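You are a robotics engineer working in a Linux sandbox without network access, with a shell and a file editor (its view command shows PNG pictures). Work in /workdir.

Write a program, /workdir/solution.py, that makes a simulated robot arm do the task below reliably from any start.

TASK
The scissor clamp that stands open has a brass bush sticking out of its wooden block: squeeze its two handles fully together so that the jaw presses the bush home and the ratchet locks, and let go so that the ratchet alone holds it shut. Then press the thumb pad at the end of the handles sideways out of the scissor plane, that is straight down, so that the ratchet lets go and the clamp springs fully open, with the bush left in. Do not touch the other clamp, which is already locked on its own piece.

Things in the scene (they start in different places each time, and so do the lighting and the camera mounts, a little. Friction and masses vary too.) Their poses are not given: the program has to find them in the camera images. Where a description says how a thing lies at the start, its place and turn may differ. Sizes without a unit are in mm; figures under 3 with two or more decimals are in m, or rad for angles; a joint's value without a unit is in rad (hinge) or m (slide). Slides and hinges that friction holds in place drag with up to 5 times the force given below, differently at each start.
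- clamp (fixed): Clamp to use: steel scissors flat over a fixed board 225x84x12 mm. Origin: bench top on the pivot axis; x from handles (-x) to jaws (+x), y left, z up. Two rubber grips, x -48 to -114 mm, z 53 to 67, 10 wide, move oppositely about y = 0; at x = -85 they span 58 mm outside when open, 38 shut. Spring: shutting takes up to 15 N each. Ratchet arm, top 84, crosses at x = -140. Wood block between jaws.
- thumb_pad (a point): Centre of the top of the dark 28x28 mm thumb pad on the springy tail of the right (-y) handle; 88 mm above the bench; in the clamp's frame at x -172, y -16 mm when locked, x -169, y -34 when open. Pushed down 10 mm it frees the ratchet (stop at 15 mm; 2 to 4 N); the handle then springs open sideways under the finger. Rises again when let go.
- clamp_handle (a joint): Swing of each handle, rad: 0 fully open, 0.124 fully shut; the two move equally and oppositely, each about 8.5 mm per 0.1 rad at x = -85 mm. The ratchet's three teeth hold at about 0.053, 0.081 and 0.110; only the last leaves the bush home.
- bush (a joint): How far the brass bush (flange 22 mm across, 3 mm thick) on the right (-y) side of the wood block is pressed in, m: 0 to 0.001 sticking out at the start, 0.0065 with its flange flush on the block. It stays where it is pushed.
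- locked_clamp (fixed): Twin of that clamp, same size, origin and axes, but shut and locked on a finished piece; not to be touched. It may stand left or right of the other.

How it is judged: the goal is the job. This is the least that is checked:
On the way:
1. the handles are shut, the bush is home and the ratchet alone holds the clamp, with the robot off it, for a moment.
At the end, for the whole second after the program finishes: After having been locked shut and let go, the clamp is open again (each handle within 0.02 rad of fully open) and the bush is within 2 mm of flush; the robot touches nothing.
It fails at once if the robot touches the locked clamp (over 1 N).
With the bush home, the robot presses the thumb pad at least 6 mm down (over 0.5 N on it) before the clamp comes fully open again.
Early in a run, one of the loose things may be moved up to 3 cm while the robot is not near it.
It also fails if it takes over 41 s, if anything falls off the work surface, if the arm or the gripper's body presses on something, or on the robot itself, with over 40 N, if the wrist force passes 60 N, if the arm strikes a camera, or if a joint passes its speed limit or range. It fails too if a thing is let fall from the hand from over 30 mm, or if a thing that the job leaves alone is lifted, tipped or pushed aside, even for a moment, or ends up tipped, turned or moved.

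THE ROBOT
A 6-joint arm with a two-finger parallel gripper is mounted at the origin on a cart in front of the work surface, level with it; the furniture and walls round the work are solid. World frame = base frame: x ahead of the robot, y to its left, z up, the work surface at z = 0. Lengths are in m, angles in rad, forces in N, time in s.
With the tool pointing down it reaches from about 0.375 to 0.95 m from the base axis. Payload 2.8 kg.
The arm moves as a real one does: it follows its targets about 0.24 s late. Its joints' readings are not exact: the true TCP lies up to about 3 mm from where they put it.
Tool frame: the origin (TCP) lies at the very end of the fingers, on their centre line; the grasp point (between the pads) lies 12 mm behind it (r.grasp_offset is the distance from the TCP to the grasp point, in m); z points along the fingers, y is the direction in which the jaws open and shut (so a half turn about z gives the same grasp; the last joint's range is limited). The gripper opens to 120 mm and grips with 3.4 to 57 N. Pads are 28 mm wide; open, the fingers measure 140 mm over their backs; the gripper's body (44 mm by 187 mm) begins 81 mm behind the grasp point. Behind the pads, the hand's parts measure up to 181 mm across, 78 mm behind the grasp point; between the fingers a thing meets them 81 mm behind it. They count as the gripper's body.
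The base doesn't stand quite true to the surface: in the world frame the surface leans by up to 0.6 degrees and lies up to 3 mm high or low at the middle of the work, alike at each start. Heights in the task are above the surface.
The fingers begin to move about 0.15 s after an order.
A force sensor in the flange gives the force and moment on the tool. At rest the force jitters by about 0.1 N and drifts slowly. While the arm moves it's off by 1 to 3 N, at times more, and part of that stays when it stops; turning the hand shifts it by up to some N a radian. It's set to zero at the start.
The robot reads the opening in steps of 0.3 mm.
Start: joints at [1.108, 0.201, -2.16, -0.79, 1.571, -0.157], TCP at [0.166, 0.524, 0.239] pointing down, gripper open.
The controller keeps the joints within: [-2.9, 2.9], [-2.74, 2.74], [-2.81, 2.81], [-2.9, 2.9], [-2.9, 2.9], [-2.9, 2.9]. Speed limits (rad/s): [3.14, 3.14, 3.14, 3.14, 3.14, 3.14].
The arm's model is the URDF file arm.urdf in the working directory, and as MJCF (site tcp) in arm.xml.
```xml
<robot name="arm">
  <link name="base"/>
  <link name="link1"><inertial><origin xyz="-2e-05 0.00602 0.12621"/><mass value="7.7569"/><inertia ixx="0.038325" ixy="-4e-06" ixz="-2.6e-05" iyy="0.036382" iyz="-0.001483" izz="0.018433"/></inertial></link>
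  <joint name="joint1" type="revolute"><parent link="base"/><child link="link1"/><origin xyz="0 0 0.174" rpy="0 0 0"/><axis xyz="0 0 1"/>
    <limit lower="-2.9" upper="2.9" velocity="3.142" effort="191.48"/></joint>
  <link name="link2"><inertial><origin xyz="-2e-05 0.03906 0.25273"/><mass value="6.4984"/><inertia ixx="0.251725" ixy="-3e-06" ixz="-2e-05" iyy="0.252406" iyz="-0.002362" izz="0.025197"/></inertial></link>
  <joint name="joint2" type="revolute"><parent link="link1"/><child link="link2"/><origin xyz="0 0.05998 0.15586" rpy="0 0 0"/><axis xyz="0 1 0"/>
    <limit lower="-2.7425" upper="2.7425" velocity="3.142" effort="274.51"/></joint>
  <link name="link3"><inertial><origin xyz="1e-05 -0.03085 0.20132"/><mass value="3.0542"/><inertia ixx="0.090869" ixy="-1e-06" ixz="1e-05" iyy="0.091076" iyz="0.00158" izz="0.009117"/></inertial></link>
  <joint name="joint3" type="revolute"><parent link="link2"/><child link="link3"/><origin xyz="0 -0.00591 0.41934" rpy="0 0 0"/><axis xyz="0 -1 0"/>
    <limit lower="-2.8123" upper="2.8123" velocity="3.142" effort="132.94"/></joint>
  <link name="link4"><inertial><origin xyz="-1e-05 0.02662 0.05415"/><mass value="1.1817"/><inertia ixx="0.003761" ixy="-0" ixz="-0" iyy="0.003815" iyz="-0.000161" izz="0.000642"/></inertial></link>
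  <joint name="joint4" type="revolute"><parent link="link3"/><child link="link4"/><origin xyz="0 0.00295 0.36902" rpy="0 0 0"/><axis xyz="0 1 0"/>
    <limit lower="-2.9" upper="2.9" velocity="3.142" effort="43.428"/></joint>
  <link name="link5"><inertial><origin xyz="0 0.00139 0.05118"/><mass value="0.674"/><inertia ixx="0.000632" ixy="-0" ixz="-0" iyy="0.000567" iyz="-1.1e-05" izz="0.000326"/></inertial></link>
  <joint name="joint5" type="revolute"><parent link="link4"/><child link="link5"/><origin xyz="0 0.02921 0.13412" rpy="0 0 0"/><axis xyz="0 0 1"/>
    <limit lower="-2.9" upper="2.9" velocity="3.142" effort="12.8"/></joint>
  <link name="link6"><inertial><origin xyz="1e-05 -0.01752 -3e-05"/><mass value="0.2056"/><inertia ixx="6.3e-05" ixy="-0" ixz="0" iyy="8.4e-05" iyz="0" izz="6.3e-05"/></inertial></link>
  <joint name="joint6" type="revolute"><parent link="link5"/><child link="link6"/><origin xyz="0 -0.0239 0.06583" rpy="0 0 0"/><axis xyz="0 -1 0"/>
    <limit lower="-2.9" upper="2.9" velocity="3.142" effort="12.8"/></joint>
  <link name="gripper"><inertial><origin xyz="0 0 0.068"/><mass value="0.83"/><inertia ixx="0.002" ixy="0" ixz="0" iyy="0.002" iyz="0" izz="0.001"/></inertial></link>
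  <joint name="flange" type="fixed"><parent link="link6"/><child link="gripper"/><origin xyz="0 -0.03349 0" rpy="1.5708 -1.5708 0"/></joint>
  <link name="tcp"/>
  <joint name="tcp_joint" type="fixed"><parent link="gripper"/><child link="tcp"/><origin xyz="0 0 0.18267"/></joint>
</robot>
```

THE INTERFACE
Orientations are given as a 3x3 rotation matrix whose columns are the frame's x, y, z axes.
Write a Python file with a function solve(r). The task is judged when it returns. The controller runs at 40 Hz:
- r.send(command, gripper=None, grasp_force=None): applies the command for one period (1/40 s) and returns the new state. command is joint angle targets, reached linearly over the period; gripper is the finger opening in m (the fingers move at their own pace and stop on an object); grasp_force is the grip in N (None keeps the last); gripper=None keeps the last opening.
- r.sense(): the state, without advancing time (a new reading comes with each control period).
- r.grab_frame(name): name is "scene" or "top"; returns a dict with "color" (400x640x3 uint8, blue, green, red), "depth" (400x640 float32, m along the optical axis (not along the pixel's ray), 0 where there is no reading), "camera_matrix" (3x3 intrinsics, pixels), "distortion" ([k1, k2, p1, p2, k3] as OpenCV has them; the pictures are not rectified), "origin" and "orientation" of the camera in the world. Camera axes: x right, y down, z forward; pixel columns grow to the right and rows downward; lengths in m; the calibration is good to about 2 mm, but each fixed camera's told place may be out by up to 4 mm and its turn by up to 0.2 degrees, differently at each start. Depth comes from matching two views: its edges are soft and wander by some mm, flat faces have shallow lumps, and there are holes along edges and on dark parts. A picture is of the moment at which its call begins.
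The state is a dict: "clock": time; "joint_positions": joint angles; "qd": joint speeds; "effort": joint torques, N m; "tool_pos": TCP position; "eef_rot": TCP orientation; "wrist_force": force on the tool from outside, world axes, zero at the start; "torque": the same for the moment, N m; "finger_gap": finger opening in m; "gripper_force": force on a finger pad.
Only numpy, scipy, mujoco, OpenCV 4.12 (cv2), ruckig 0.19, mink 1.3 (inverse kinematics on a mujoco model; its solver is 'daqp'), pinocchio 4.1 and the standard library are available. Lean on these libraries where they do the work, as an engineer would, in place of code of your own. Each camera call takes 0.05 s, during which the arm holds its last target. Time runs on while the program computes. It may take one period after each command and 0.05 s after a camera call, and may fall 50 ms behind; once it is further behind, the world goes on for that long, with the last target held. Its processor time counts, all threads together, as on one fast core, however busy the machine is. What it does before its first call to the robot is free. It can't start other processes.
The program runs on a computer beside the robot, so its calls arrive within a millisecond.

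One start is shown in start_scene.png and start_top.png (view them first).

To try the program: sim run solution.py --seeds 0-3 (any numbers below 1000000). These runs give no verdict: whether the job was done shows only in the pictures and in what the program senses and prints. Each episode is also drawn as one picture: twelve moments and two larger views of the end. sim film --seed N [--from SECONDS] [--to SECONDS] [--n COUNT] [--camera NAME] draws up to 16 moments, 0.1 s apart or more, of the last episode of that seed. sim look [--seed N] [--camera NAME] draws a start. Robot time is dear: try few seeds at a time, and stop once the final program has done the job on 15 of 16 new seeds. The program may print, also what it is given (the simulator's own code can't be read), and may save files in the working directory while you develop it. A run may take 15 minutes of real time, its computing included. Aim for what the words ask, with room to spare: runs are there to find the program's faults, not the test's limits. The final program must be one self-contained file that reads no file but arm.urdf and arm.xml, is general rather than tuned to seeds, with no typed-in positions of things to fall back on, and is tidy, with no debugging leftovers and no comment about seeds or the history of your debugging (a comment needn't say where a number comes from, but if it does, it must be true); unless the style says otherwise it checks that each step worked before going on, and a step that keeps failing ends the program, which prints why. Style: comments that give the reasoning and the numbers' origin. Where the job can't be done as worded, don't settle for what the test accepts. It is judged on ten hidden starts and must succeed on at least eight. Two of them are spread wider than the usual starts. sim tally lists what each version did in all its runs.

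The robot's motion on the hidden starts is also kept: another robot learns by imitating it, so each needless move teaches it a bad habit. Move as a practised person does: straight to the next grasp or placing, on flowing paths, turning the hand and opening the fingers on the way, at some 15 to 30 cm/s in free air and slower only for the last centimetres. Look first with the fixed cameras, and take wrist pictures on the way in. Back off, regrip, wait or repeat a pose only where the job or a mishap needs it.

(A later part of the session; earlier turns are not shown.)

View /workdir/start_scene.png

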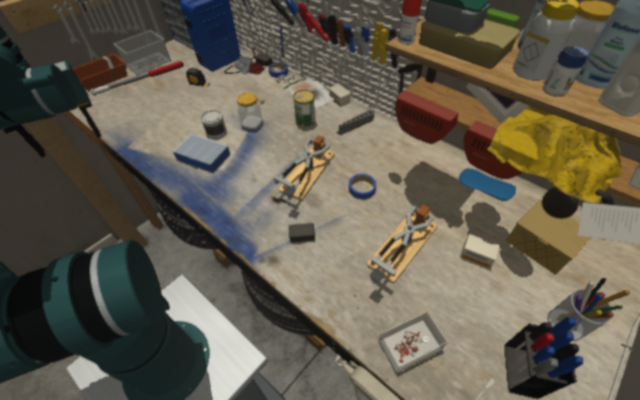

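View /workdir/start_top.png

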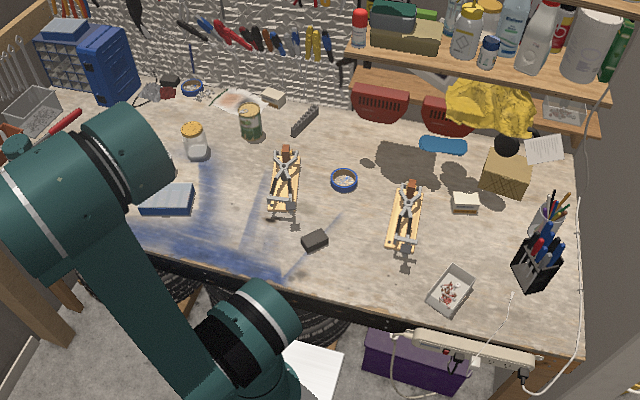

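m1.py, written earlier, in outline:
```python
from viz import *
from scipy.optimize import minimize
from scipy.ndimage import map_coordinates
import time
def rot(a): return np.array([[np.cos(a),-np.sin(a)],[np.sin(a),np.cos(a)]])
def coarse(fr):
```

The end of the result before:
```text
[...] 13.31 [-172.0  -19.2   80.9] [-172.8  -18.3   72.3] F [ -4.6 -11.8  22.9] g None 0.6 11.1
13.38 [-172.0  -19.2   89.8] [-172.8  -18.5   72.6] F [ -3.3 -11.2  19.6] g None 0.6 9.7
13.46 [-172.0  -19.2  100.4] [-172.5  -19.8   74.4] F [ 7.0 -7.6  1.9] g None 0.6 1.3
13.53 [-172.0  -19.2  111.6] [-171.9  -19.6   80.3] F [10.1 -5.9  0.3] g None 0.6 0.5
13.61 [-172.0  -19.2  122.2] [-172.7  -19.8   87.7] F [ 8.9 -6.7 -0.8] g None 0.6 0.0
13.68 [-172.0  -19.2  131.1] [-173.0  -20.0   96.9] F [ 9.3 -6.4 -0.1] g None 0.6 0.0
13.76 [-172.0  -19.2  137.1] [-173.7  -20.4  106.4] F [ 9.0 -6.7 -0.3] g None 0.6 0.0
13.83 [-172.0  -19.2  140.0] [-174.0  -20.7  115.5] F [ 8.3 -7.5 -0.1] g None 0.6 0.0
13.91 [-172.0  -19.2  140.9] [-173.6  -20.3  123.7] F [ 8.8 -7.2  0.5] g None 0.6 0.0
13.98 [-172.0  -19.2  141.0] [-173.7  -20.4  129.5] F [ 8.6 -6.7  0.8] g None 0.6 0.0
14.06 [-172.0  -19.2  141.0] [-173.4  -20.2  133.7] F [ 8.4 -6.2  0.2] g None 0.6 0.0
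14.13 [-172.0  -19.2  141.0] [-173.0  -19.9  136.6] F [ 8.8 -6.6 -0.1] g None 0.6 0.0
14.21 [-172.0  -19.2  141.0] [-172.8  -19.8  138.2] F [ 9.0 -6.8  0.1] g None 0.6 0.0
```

View /workdir/pics/film_9_0.png

```bash
cd /workdir; cat > endv.py <<'E'
import sys,pickle,numpy as np,cv2,solution as S
from m1 import local
out=[]
for p in sys.argv[1:]:
    log,marks,fr=pickle.load(open(p,'rb'))
    class F:
        def grab_frame(s,n): return [f for k,i,f in fr if k==n][0]
    c=S.find_open_clamp(F());row=[]
    for n,i,f in fr:
        v=S.View(f);b=S.bench_plane(v.cloud())
        r=max((v.fit_clamp((*c.origin[:2],c.yaw,h),b) for h in(0,.11)),key=lambda x:x.match);print(p,n,i,round(r.handle,3),round(r.match,2),((r.origin-c.origin)*1e3).round(1))
        row.append(local(f,np.r_[c.origin[:2],c.yaw],.066))
    out.append(np.hstack(row[:2]+row[-2:]))
while len(out)%2: out.append(out[0]*0)
cv2.imwrite('pics/e.png',np.vstack([np.hstack(out[i:i+2]) for i in range(0,len(out),2)]))
E
python endv.py logs/*; sim film --seed 0 --from 6 --to 14 --n 9
```

View /workdir/pics/e.png

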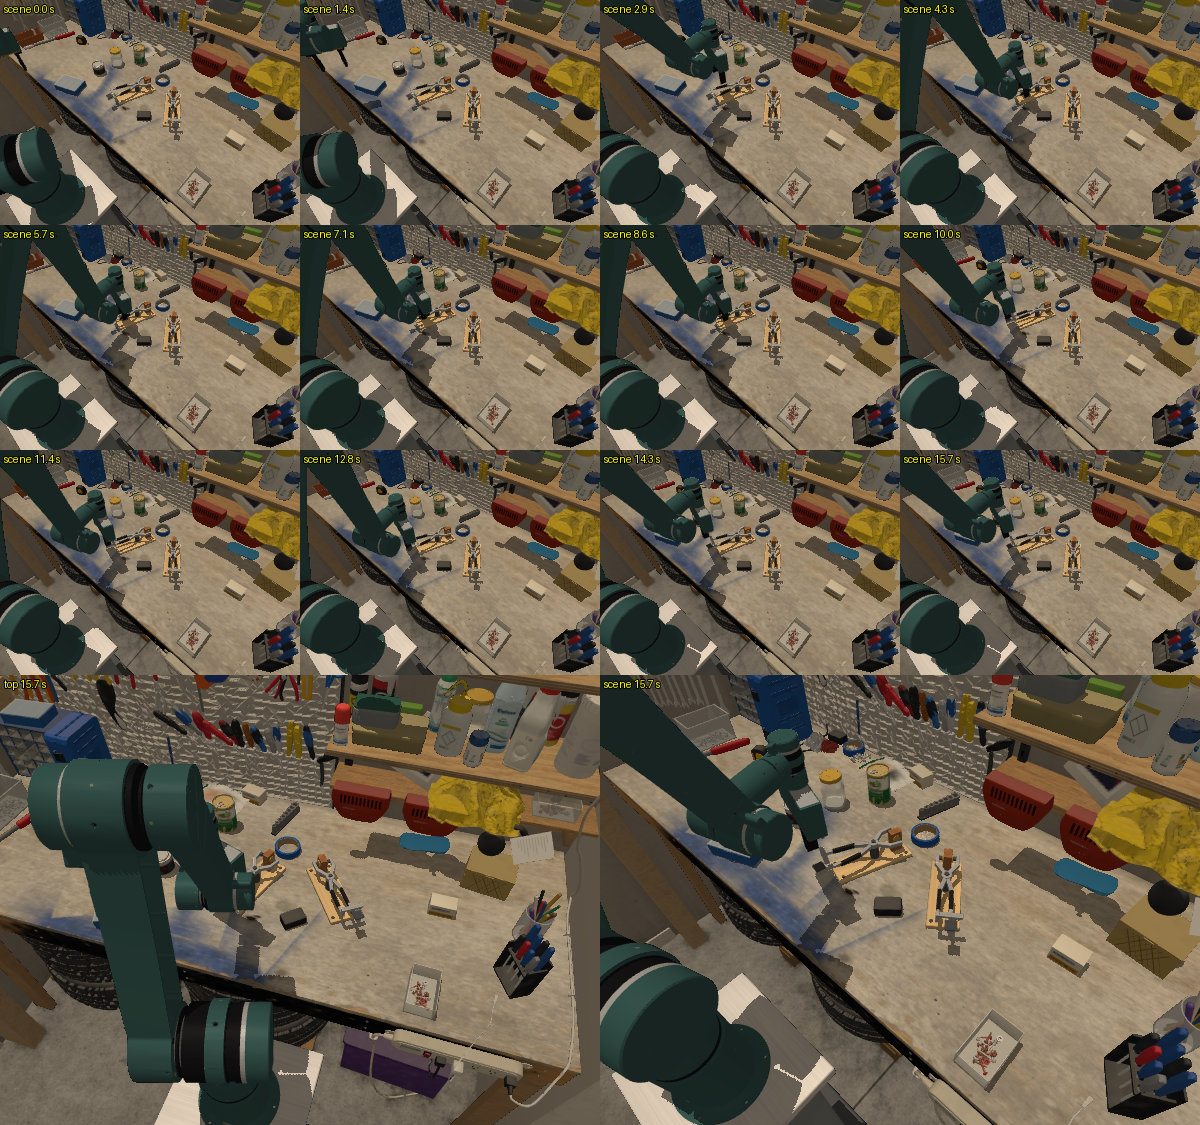

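```text
logs/1799216293_1150.pkl top 0 -0.001 0.95 [ 2.8 -0.4  0. ]
logs/1799216293_1150.pkl scene 0 -0.005 0.95 [-2.8  0.4 -0. ]
logs/1799216293_1150.pkl top 552 0.119 0.38 [-1.   0.3  0.1]
logs/1799216293_1150.pkl scene 552 -0.01 0.84 [-4.1 -0.7  0.1]
picture: /workdir/pics/part_0_0.png
```

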